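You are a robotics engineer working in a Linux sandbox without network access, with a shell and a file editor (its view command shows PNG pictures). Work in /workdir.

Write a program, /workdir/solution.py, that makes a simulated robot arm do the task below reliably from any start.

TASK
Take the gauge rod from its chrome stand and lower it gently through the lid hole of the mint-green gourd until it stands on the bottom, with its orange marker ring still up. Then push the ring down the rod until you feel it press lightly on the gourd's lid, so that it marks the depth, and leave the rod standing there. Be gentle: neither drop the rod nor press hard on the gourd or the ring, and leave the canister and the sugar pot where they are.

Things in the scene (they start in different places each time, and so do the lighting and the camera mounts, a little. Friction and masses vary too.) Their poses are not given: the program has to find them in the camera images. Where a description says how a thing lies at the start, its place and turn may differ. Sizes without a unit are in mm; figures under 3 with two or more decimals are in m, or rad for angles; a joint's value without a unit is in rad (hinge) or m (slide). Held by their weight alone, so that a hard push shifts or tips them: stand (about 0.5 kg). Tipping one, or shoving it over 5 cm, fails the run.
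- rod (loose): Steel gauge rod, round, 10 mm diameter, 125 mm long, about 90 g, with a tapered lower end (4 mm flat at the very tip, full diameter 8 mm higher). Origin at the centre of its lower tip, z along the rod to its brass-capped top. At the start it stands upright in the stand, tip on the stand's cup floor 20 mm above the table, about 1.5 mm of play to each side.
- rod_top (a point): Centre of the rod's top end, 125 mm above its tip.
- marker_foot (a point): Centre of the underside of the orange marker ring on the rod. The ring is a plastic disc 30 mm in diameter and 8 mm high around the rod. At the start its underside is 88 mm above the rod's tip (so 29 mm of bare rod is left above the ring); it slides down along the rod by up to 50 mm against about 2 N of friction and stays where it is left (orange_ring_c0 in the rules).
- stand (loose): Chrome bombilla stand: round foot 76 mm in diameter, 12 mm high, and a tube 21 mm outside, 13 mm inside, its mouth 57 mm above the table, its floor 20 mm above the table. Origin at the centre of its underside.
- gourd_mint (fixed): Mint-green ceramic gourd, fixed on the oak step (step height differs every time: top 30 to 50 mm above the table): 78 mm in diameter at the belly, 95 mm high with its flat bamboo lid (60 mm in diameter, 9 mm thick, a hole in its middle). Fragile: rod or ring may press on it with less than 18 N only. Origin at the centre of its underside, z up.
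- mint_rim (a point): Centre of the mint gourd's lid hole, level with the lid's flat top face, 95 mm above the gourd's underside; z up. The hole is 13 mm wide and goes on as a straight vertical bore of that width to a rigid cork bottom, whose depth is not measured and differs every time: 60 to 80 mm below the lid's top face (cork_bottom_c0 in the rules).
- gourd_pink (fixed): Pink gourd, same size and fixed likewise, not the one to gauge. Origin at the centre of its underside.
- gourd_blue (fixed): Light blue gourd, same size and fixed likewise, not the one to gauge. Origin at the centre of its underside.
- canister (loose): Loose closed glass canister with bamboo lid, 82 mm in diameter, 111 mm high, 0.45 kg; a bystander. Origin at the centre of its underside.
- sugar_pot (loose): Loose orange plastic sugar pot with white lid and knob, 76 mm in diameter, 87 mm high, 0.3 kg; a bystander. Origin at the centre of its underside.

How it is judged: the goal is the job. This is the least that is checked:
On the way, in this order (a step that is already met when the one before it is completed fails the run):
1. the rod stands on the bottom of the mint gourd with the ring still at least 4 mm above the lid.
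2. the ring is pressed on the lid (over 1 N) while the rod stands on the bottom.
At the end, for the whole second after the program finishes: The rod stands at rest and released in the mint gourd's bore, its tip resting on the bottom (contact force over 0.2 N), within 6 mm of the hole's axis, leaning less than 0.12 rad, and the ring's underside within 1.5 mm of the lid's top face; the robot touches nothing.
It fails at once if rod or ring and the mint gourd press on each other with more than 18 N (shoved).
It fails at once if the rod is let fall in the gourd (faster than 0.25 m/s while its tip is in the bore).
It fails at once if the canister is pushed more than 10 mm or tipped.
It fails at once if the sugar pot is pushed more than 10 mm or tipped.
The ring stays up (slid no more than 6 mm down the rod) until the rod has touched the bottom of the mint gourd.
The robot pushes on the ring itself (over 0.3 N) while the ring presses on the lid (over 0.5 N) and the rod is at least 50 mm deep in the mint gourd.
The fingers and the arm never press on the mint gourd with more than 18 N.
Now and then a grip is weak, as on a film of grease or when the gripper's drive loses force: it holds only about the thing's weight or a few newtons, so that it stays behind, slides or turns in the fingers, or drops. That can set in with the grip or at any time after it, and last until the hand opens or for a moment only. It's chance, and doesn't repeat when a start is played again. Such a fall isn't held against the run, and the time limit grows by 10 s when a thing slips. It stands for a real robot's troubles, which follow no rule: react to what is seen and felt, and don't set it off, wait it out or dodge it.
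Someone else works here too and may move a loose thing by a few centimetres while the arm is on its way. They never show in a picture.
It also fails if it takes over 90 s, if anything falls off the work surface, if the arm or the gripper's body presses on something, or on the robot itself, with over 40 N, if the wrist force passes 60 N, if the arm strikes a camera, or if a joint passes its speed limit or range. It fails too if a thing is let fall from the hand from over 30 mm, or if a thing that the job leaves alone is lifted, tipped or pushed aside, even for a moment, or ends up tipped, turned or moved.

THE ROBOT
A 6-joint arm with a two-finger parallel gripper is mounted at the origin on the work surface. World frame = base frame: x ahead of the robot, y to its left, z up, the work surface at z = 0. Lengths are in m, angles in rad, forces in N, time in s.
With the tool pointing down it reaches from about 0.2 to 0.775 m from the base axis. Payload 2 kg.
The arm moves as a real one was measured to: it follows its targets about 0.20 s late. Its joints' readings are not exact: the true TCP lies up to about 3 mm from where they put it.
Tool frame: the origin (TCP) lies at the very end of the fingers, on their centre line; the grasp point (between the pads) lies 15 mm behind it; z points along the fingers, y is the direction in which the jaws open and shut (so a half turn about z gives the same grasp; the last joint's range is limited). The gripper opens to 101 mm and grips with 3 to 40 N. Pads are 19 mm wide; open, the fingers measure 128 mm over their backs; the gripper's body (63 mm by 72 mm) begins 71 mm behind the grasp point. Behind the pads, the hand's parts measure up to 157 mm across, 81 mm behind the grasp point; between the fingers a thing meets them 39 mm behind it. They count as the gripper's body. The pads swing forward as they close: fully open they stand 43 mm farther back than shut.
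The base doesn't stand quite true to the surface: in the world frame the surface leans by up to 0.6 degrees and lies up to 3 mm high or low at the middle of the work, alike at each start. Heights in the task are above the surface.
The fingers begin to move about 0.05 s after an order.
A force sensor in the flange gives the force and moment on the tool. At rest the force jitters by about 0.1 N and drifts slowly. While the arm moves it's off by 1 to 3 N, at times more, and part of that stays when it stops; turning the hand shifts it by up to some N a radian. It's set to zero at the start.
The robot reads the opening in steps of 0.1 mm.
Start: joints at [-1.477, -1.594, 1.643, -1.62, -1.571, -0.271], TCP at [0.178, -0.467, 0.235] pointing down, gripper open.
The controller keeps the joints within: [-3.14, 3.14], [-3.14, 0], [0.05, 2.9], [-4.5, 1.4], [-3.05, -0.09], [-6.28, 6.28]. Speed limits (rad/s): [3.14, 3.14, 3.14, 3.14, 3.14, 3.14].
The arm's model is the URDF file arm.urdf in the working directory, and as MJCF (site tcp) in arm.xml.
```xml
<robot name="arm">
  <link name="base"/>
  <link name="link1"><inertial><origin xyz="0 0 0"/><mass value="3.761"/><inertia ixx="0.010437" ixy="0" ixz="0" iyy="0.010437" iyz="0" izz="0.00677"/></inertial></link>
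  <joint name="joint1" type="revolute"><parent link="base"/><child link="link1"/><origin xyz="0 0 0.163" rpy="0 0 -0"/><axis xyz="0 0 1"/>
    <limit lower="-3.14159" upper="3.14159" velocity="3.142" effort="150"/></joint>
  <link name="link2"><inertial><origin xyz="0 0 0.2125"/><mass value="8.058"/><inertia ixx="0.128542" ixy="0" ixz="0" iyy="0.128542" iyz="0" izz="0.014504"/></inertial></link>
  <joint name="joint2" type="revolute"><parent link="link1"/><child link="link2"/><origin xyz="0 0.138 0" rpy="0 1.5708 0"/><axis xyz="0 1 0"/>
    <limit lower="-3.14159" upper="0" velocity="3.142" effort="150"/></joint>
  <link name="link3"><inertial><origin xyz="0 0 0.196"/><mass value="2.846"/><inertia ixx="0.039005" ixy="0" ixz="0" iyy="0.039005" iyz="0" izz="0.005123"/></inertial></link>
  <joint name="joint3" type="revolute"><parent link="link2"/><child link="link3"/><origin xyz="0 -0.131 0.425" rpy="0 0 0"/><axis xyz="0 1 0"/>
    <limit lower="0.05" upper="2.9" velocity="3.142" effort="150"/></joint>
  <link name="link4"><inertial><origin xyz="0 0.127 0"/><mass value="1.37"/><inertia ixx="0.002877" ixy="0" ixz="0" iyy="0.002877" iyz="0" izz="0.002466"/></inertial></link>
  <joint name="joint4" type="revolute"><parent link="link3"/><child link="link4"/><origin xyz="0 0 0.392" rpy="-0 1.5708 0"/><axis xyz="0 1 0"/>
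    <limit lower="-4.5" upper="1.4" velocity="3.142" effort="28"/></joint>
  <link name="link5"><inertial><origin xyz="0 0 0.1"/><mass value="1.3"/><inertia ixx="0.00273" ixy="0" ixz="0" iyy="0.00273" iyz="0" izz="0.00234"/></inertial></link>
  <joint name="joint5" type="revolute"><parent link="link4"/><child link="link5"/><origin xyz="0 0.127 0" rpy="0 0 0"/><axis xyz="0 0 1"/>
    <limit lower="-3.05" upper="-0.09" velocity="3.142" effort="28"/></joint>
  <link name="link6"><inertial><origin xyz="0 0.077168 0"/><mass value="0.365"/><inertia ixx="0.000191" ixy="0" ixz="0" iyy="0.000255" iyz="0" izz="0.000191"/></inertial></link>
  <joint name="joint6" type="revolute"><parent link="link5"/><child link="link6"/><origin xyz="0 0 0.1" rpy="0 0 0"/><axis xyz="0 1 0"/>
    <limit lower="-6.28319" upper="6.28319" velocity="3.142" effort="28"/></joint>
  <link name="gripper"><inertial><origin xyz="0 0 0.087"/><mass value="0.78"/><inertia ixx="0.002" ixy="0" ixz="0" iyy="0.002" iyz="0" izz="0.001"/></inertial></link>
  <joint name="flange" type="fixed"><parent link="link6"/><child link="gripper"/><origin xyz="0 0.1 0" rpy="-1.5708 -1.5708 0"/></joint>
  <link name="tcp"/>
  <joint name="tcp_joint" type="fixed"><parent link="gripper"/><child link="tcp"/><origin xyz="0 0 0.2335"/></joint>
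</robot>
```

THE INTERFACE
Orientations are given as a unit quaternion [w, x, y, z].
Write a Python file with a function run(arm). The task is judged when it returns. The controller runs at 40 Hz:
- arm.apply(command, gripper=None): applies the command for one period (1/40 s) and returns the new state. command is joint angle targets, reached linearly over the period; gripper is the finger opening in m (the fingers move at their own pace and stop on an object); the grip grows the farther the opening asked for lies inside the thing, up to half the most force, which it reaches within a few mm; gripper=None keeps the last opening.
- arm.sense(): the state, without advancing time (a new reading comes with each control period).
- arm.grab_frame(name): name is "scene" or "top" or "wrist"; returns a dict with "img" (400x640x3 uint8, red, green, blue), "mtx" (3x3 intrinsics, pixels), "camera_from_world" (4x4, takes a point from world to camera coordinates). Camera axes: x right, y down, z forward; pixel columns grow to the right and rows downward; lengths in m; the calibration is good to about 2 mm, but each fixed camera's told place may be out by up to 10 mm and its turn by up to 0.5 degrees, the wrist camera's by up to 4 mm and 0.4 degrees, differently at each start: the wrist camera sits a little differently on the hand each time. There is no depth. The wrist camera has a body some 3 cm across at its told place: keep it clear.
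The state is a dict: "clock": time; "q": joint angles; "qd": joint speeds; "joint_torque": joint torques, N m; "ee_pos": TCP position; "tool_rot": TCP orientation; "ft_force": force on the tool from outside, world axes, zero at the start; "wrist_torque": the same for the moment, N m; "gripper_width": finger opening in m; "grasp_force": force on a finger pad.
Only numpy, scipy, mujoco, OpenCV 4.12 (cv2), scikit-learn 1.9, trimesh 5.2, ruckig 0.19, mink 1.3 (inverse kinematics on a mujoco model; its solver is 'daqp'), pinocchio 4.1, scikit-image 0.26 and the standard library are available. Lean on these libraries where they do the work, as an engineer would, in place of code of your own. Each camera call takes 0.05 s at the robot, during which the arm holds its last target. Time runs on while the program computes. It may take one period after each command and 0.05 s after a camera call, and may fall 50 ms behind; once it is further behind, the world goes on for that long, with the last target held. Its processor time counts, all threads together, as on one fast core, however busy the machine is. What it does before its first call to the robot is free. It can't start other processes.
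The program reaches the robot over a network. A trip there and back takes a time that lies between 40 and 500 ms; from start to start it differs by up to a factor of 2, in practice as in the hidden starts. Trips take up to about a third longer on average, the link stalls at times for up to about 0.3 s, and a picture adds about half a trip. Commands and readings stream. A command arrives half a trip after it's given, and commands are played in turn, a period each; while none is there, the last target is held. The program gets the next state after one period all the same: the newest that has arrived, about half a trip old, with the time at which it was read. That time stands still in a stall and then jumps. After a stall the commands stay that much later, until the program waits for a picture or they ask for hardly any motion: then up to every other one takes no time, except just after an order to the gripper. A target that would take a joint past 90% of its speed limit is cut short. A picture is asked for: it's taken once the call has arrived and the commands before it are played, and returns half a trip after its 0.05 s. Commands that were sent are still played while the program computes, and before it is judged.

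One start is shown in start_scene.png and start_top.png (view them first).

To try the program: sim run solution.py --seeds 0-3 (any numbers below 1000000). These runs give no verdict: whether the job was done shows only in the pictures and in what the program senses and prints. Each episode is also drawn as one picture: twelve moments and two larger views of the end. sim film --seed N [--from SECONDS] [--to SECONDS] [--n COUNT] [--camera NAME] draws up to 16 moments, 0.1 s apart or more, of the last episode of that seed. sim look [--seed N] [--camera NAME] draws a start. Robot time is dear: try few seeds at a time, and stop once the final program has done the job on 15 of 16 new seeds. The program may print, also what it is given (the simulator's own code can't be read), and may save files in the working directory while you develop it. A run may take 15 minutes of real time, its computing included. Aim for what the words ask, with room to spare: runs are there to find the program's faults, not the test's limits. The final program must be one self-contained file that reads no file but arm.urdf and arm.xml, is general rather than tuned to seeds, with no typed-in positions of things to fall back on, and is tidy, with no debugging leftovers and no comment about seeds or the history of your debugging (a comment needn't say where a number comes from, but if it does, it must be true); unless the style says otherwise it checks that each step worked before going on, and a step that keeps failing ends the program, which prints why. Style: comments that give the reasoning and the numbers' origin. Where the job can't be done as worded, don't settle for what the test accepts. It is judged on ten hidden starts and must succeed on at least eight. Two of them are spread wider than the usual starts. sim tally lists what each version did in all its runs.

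```bash
cd /workdir; ls -la; cat arm.xml; sim --help; nproc
```

View /workdir/start_scene.png

View /workdir/start_top.png

```text
total 676
drwxr-xr-x  3 agent agent   4096 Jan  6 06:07 .
drwxr-xr-x 23 root  root    4096 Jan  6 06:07 ..
-rw-r--r--  1 agent agent   2854 Jan  1  1970 arm.urdf
-rw-r--r--  1 agent agent   1909 Jan  1  1970 arm.xml
drwxr-xr-x  2 agent agent   4096 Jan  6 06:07 pics
-rw-r--r--  1 agent agent 358361 Jan  1  1970 start_scene.png
-rw-r--r--  1 agent agent 310486 Jan  1  1970 start_top.png
<mujoco model="arm">
  <compiler angle="radian" eulerseq="XYZ"/>
  <worldbody>
    <body name="link1" pos="0 0 0.163" euler="0 0 -0">
      <joint name="joint1" axis="0 0 1" range="-3.14159 3.14159" armature="2.91"/>
      <inertial pos="0 0 0" mass="3.761" fullinertia="0.010437 0.010437 0.00677 0 0 0"/>
      <body name="link2" pos="0 0.138 0" euler="0 1.5708 0">
        <joint name="joint2" axis="0 1 0" range="-3.14159 0" armature="2.91"/>
        <inertial pos="0 0 0.2125" mass="8.058" fullinertia="0.128542 0.128542 0.014504 0 0 0"/>
        <body name="link3" pos="0 -0.131 0.425" euler="0 0 0">
          <joint name="joint3" axis="0 1 0" range="0.05 2.9" armature="2.58"/>
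          <inertial pos="0 0 0.196" mass="2.846" fullinertia="0.039005 0.039005 0.005123 0 0 0"/>
          <body name="link4" pos="0 0 0.392" euler="-0 1.5708 0">
            <joint name="joint4" axis="0 1 0" range="-4.5 1.4" armature="0.302"/>
            <inertial pos="0 0.127 0" mass="1.37" fullinertia="0.002877 0.002877 0.002466 0 0 0"/>
            <body name="link5" pos="0 0.127 0" euler="0 0 0">
              <joint name="joint5" axis="0 0 1" range="-3.05 -0.09" armature="0.297"/>
              <inertial pos="0 0 0.1" mass="1.3" fullinertia="0.00273 0.00273 0.00234 0 0 0"/>
              <body name="link6" pos="0 0 0.1" euler="0 0 0">
                <joint name="joint6" axis="0 1 0" range="-6.28319 6.28319" armature="0.292"/>
                <inertial pos="0 0.077168 0" mass="0.365" fullinertia="0.000191 0.000255 0.000191 0 0 0"/>
                <body name="gripper" pos="0 0.1 0" euler="-1.5708 -1.5708 0">
                  <inertial pos="0 0 0.087" mass="0.78" diaginertia="0.002 0.002 0.001"/>
                  <site name="tcp" pos="0 0 0.2335"/>
                </body>
              </body>
            </body>
          </body>
        </body>
      </body>
    </body>
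  </worldbody>
</mujoco>usage: sim [-h] {run,look,film,tally} ...

positional arguments:
  {run,look,film,tally}

options:
  -h, --help            show this help message and exit
4
```

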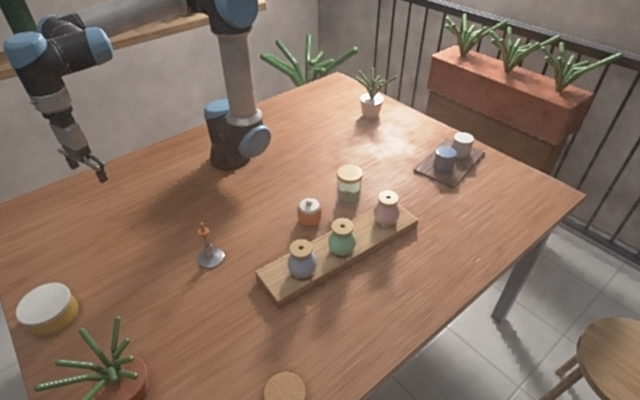

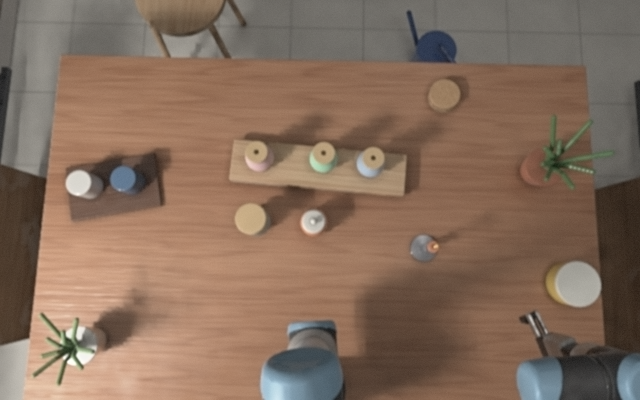

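```bash
cd /workdir; sim run -h; sim look -h; sim film -h; sim tally; ls pics; for s in 1 2 3; do sim look --seed $s; done; sim look --seed 1 --camera wrist
```

```text
usage: sim run [-h] [--seeds SEEDS] [--film] program

positional arguments:
  program

options:
  -h, --help     show this help message and exit
  --seeds SEEDS
  --film
usage: sim look [-h] [--seed SEED] [--camera CAMERA]

options:
  -h, --help       show this help message and exit
  --seed SEED
  --camera CAMERA
usage: sim film [-h] [--seed SEED] [--from START] [--to STOP] [--n N]
                [--camera CAMERA]

options:
  -h, --help       show this help message and exit
  --seed SEED
  --from START
  --to STOP
  --n N
  --camera CAMERA
no runs yet
picture: /workdir/pics/look_1.png
picture: /workdir/pics/look_2.png
picture: /workdir/pics/look_3.png
picture: /workdir/pics/look_4.png
```

View /workdir/pics/look_1.png

View /workdir/pics/look_2.png

View /workdir/pics/look_3.png

View /workdir/pics/look_4.png

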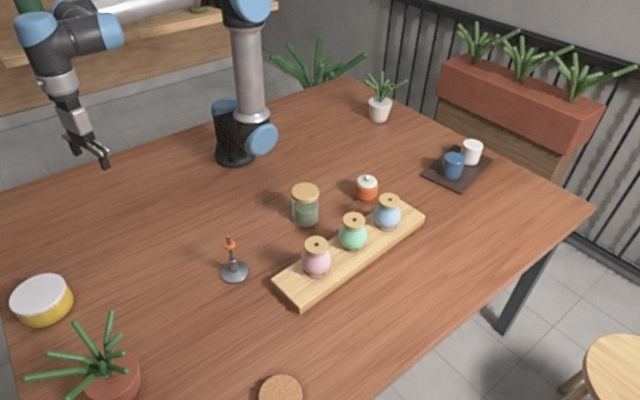

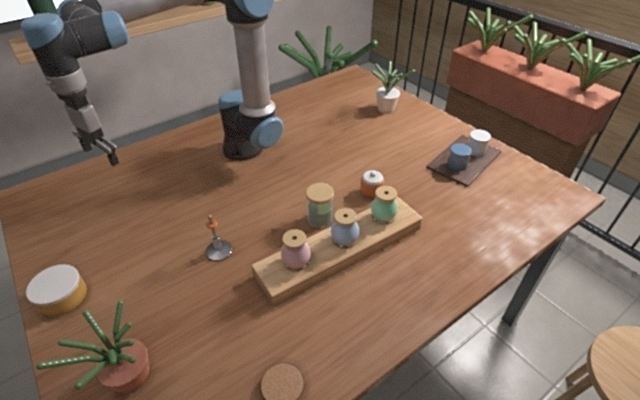

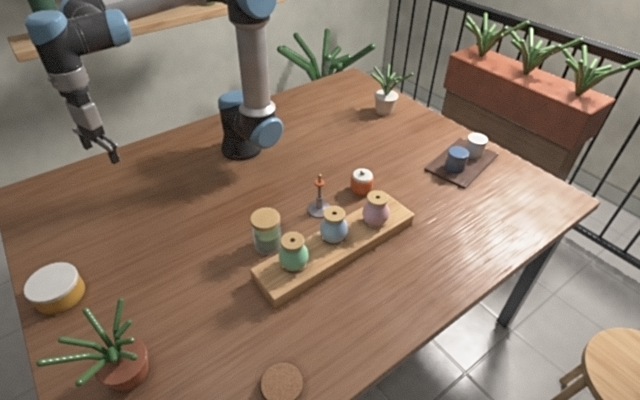

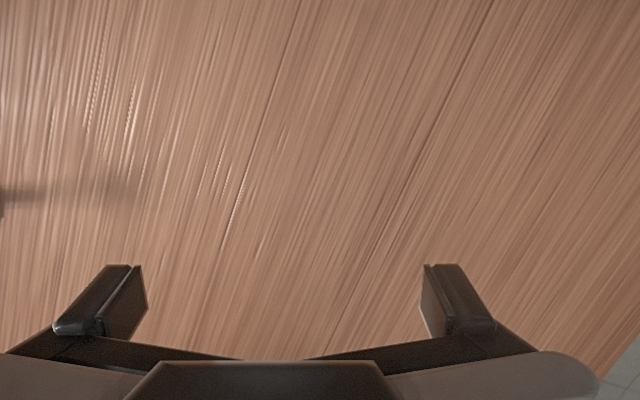

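```bash
cd /workdir; mkdir -p looks data; for s in $(seq 0 23); do for c in top scene; do p=$(sim look --seed $s --camera $c | awk '{print $2}'); mv $p looks/${c}_$s.png; done; done
python -c "
import cv2,numpy as np
ims=[cv2.imread(f'looks/top_{s}.png')[90:330,170:490] for s in range(24)]
cv2.imwrite('m.png',np.vstack([np.hstack(ims[i*6:i*6+6]) for i in range(4)]))"
cat > probe.py <<'E'
import numpy as np, pickle, time
def run(arm):
    np.set_printoptions(precision=4,suppress=True,linewidth=150)
    s=arm.sense(); print(s)
    fr={}
    for n in ['top','scene','wrist']:
        fr[n]=arm.grab_frame(n); print(n,arm.sense()['clock'],fr[n].keys());print(fr[n]['mtx']);print(np.linalg.inv(fr[n]['camera_from_world']))
    q=np.array(s['q'])
    ims=[]
    for w in [0.06,0.04,0.025,0.01,0.0]:
        for i in range(30):
            s=arm.apply(q,w)
            if i%3==0: print(w,round(s['clock'],3),s['gripper_width'],s['grasp_force'],np.array(s['ee_pos']),np.array(s['ft_force']),np.array(s['wrist_torque']))
        ims.append((s,arm.grab_frame('wrist')))
    pickle.dump((fr,ims),open('data/probe.pkl','wb'))
E
sim run probe.py --seeds 0
```

View /workdir/m.png

```text
seed 0: ran (8.72 s)
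  peaks (forces smoothed over 0.04 s; joint_speed as a share of its limit): {'wrist_N': 0.22, 'joint_speed': 0.0}
  printed:
    {'clock': 0.0, 'q': array([-1.4773, -1.5939,  1.6434, -1.6203, -1.5708, -0.2713]), 'qd': array([ 0.0005, -0.0005, -0.0014, -0.001 , -0.0013, -0.0002]), 'joint_torque': array([  0.0356, -20.9981, -22.528 ,  -2.4527,  -0.0037,   0.0146]), 'ee_pos': array([ 0.1784, -0.4671,  0.235 ]), 'tool_rot': array([-0.    ,  0.8236, -0.5671, -0.    ]), 'ft_force': array([0., 0., 0.]), 'wrist_torque': array([-0.    , -0.0006,  0.0004]), 'grasp_force': 0.0, 'gripper_width': 0.100793}
    top 0.2667 dict_keys(['img', 'mtx', 'camera_from_world'])
    [[438.2055   0.     324.4903]
     [  0.     438.2055 201.9888]
     [  0.       0.       1.    ]]
    [[-0.0102 -0.9904  0.1378  0.338 ]
     [-0.9999  0.0108  0.004  -0.0164]
     [-0.0055 -0.1378 -0.9904  1.2413]
     [ 0.      0.      0.      1.    ]]
    scene 0.7917 dict_keys(['img', 'mtx', 'camera_from_world'])
    [[410.9076   0.     315.7676]
     [  0.     410.9076 202.2149]
     [  0.       0.       1.    ]]
    [[ 0.5904  0.5462 -0.5942  1.1903]
     [ 0.8071 -0.3945  0.4394 -0.521 ]
     [ 0.0056 -0.7389 -0.6738  0.9157]
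     [ 0.      0.      0.      1.    ]]
    wrist 1.2167 dict_keys(['img', 'mtx', 'camera_from_world'])
    [[415.1373   0.     312.8869]
     [  0.     415.1373 200.7553]
     [  0.       0.       1.    ]]
    [[-0.9337 -0.3315 -0.135   0.2008]
     [-0.358   0.865   0.3517 -0.5497]
     [ 0.0002  0.3767 -0.9263  0.4092]
     [ 0.      0.      0.      1.    ]]
    0.06 1.242 0.100793 0.0 [ 0.1784 -0.4671  0.235 ] [-0.1045  0.0851 -0.0153] [-0.0038  0.0087  0.0048]
    0.06 1.3 0.100793 0.0 [ 0.1784 -0.4671  0.235 ] [ 0.1546 -0.1474 -0.0125] [ 0.0093  0.0024 -0.002 ]
    0.06 1.4 0.100793 0.0 [ 0.1784 -0.4671  0.235 ] [ 0.138   0.0632 -0.1511] [ 0.0017 -0.008  -0.0043]
    0.06 1.45 0.100793 0.0 [ 0.1784 -0.4671  0.235 ] [-0.0837  0.0228  0.1372] [-0.0012  0.0024 -0.0018]
    0.06 1.558 0.100067 0.0 [ 0.1784 -0.4671  0.235 ] [-0.2555  0.0132 -0.2186] [0.0278 0.0161 0.0063]
    0.06 1.6 0.097647 0.0 [ 0.1784 -0.4671  0.235 ] [-0.0527  0.3478 -0.4061] [ 0.0027  0.0066 -0.0081]
    0.06 1.675 0.091718 0.0 [ 0.1784 -0.4671  0.235 ] [-0.0878  0.004   0.0787] [-0.0038 -0.0066 -0.0005]
    0.06 1.775 0.080828 0.0 [ 0.1784 -0.4671  0.235 ] [0.0994 0.4813 0.2813] [ 0.0059 -0.0093  0.0047]
    0.06 1.858 0.069333 0.0 [ 0.1784 -0.4671  0.235 ] [-0.177  -0.3226 -0.2022] [ 0.0013  0.0043 -0.0028]
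    0.06 1.933 0.060258 0.0 [ 0.1784 -0.4671  0.235 ] [ 0.2555  0.1853 -0.0715] [ 0.0021 -0.0019 -0.0032]
    0.04 2.458 0.060016 0.0 [ 0.1784 -0.4671  0.235 ] [ 0.5213  0.1344 -0.1655] [ 0.0011 -0.004   0.0016]
    0.04 2.5 0.060016 0.0 [ 0.1784 -0.4671  0.235 ] [0.0393 0.1111 0.3094] [ 0.0095 -0.0074 -0.0095]
    0.04 2.592 0.060016 0.0 [ 0.1784 -0.4671  0.235 ] [ 0.1861  0.2502 -0.3012] [ 0.0067 -0.0077 -0.0048]
    0.04 2.675 0.060016 0.0 [ 0.1784 -0.4671  0.235 ] [ 0.1598  0.251  -0.215 ] [ 0.0087 -0.0008 -0.0011]
    0.04 2.75 0.060016 0.0 [ 0.1784 -0.4671  0.235 ] [-0.2062  0.1575 -0.0845] [ 0.0057 -0.0031  0.0055]
    0.04 2.783 0.058806 0.0 [ 0.1784 -0.4671  0.235 ] [ 0.565   0.072  -0.7789] [-0.0009 -0.0065 -0.0037]
    0.04 2.908 0.043318 0.0 [ 0.1784 -0.4671  0.235 ] [ 0.1881 -0.2224 -0.1879] [ 0.0047 -0.0079 -0.0056]
    0.04 2.95 0.040172 0.0 [ 0.1784 -0.4671  0.235 ] [ 0.0966  0.1972 -0.3193] [ 0.0028 -0.0003  0.0017]
    0.04 3.05 0.040051 0.0 [ 0.1784 -0.4671  0.235 ] [ 0.3195  0.094  -0.243 ] [-0.0027 -0.0012  0.0108]
    0.04 3.083 0.040051 0.0 [ 0.1784 -0.4671  0.235 ] [ 0.2207 -0.0424 -0.3106] [ 0.0042 -0.0025  0.0072]
    0.025 3.65 0.040051 0.0 [ 0.1784 -0.4671  0.235 ] [0.1837 0.2982 0.0203] [ 0.0053 -0.005   0.0024]
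    0.025 3.725 0.040051 0.0 [ 0.1784 -0.4671  0.235 ] [-0.1738  0.0679 -0.1195] [ 0.0085 -0.0092  0.0102]
    0.025 3.808 0.040051 0.0 [ 0.1784 -0.4671  0.235 ] [-0.0426  0.0722 -0.5979] [ 0.0066 -0.0026  0.0041]
    0.025 3.867 0.040051 0.0 [ 0.1784 -0.4671  0.235 ] [ 0.1615  0.0332 -0.3118] [ 0.0079 -0.0095  0.0069]
    0.025 3.95 0.040051 0.0 [ 0.1784 -0.4671  0.235 ] [ 0.2736  0.2257 -0.19  ] [ 0.0033 -0.0054 -0.0045]
    0.025 4.017 0.034969 0.0 [ 0.1784 -0.4671  0.235 ] [-0.1341  0.2269 -0.4095] [ 0.0101 -0.001   0.0053]
    0.025 4.1 0.02541 0.0 [ 0.1784 -0.4671  0.235 ] [ 0.0982 -0.0303 -0.1808] [ 0.0134 -0.0016  0.0031]
    0.025 4.142 0.025047 0.0 [ 0.1784 -0.4671  0.235 ] [-0.1228  0.0041 -0.2536] [ 0.0108 -0.006   0.001 ]
    0.025 4.258 0.025047 0.0 [ 0.1784 -0.4671  0.235 ] [ 0.4824  0.0704 -0.2363] [ 0.0091 -0.0043  0.0014]
    0.025 4.333 0.025047 0.0 [ 0.1784 -0.4671  0.235 ] [ 0.1436  0.1833 -0.0202] [ 0.0122 -0.0109  0.002 ]
    0.01 4.833 0.025047 0.0 [ 0.1784 -0.4671  0.235 ] [0.0892 0.1256 0.0159] [ 0.0007 -0.0012  0.0056]
    0.01 4.942 0.025047 0.0 [ 0.1784 -0.4671  0.235 ] [0.3381 0.2283 0.0775] [ 0.0076 -0.0001  0.0026]
    0.01 5.017 0.025047 0.0 [ 0.1784 -0.4671  0.235 ] [0.0309 0.1271 0.0594] [ 0.0028 -0.0047  0.0021]
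    0.01 5.083 0.025047 0.0 [ 0.1784 -0.4671  0.235 ] [0.2357 0.2175 0.0508] [ 0.0126 -0.0023 -0.0046]
    0.01 5.167 0.024563 0.0 [ 0.1784 -0.4671  0.235 ] [-0.0147 -0.3375 -0.1066] [-0.0038 -0.0094  0.0028]
    0.01 5.242 0.01573 0.0 [ 0.1784 -0.4671  0.235 ] [ 0.0515  0.2037 -0.1328] [-0.0033 -0.0095  0.0014]
    0.01 5.317 0.010043 0.0 [ 0.1784 -0.4671  0.235 ] [-0.0557  0.078  -0.0075] [ 0.005  -0.0007  0.0041]
    0.01 5.35 0.010043 0.0 [ 0.1784 -0.4671  0.235 ] [0.4007 0.5897 0.418 ] [ 0.0102 -0.0013  0.0012]
    0.01 5.458 0.010043 0.0 [ 0.1784 -0.4671  0.235 ] [ 0.0318 -0.1644 -0.1225] [ 0.0176  0.0009 -0.0053]
    0.01 5.542 0.010043 0.0 [ 0.1784 -0.4671  0.235 ] [ 0.2818 -0.0523 -0.4493] [ 0.009  -0.0087  0.0009]
    0.0 6.117 0.010043 0.0 [ 0.1784 -0.4671  0.235 ] [ 0.2078  0.1717 -0.1778] [ 0.012  -0.0089 -0.0002]
    0.0 6.2 0.010043 0.0 [ 0.1784 -0.4671  0.235 ] [0.2398 0.2973 0.0356] [ 0.0095 -0.0047 -0.0024]
    0.0 6.275 0.010043 0.0 [ 0.1784 -0.4671  0.235 ] [0.2411 0.2624 0.1375] [ 0.0069 -0.002   0.0037]
    0.0 6.342 0.010043 0.0 [ 0.1784 -0.4671  0.235 ] [ 0.3795  0.1445 -0.2548] [ 0.0071  0.0039 -0.0029]
    0.0 6.425 0.010043 0.0 [ 0.1784 -0.4671  0.235 ] [ 0.0785  0.1394 -0.4254] [ 0.0047 -0.0104 -0.0021]
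    0.0 6.5 0.001815 0.0 [ 0.1784 -0.4671  0.235 ] [ 0.4046  0.5067 -0.0595] [ 0.0077 -0.0073 -0.0046]
    0.0 6.575 0.0 0.0 [ 0.1784 -0.4671  0.235 ] [ 0.1328  0.1844 -0.2421] [-0.0011 -0.0056  0.008 ]
    0.0 6.642 -0.0 0.0 [ 0.1784 -0.4671  0.235 ] [0.3418 0.0335 0.1251] [ 0.0035 -0.0004  0.0073]
    0.0 6.708 -0.0 0.0 [ 0.1784 -0.4671  0.235 ] [-0.1952  0.2459 -0.3609] [ 0.008  -0.0079  0.0005]
    0.0 6.8 -0.0 0.0 [ 0.1784 -0.4671  0.235 ] [0.2255 0.338  0.2854] [ 0.0147 -0.0079 -0.0008]
seed 0 drawn, picture: /workdir/pics/film_1_0.png
1 run
```

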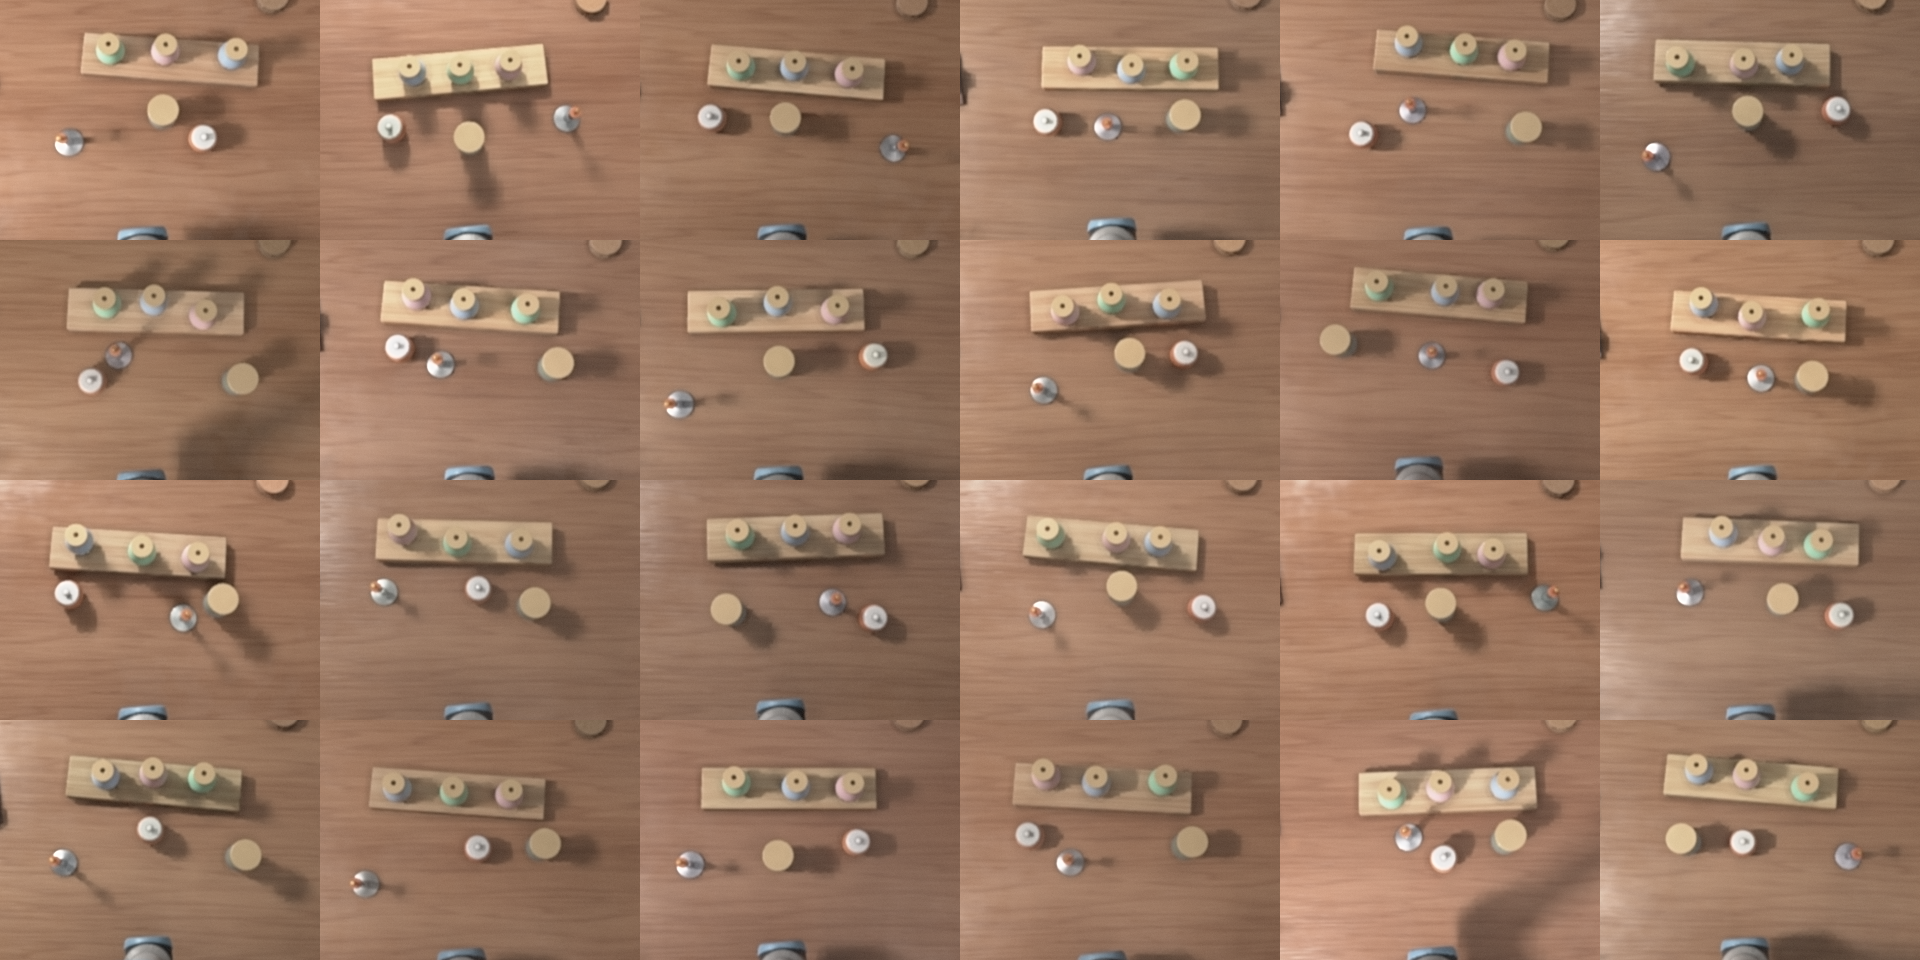

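```bash
cd /workdir; python -c "
import pickle,cv2,numpy as np
from scipy.spatial.transform import Rotation as R
np.set_printoptions(precision=4,suppress=True)
fr,ims=pickle.load(open('data/probe.pkl','rb'))
s,f=ims[0]
T=np.eye(4);T[:3,:3]=R.from_quat(s['tool_rot'],scalar_first=True).as_matrix();T[:3,3]=s['ee_pos']
print(np.linalg.inv(T)@np.linalg.inv(f['camera_from_world']))
a=[fr['wrist']['img']]+[f['img'] for s,f in ims]
cv2.imwrite('m.png',np.vstack([np.hstack(a[:3]),np.hstack(a[3:])])[:,:,::-1])
"
```

View /workdir/m.png

```text
[[ 0.0013 -0.9263 -0.3767  0.0852]
 [ 1.      0.0011  0.0006  0.0085]
 [-0.0002 -0.3767  0.9263 -0.1742]
 [ 0.      0.      0.      1.    ]]
```

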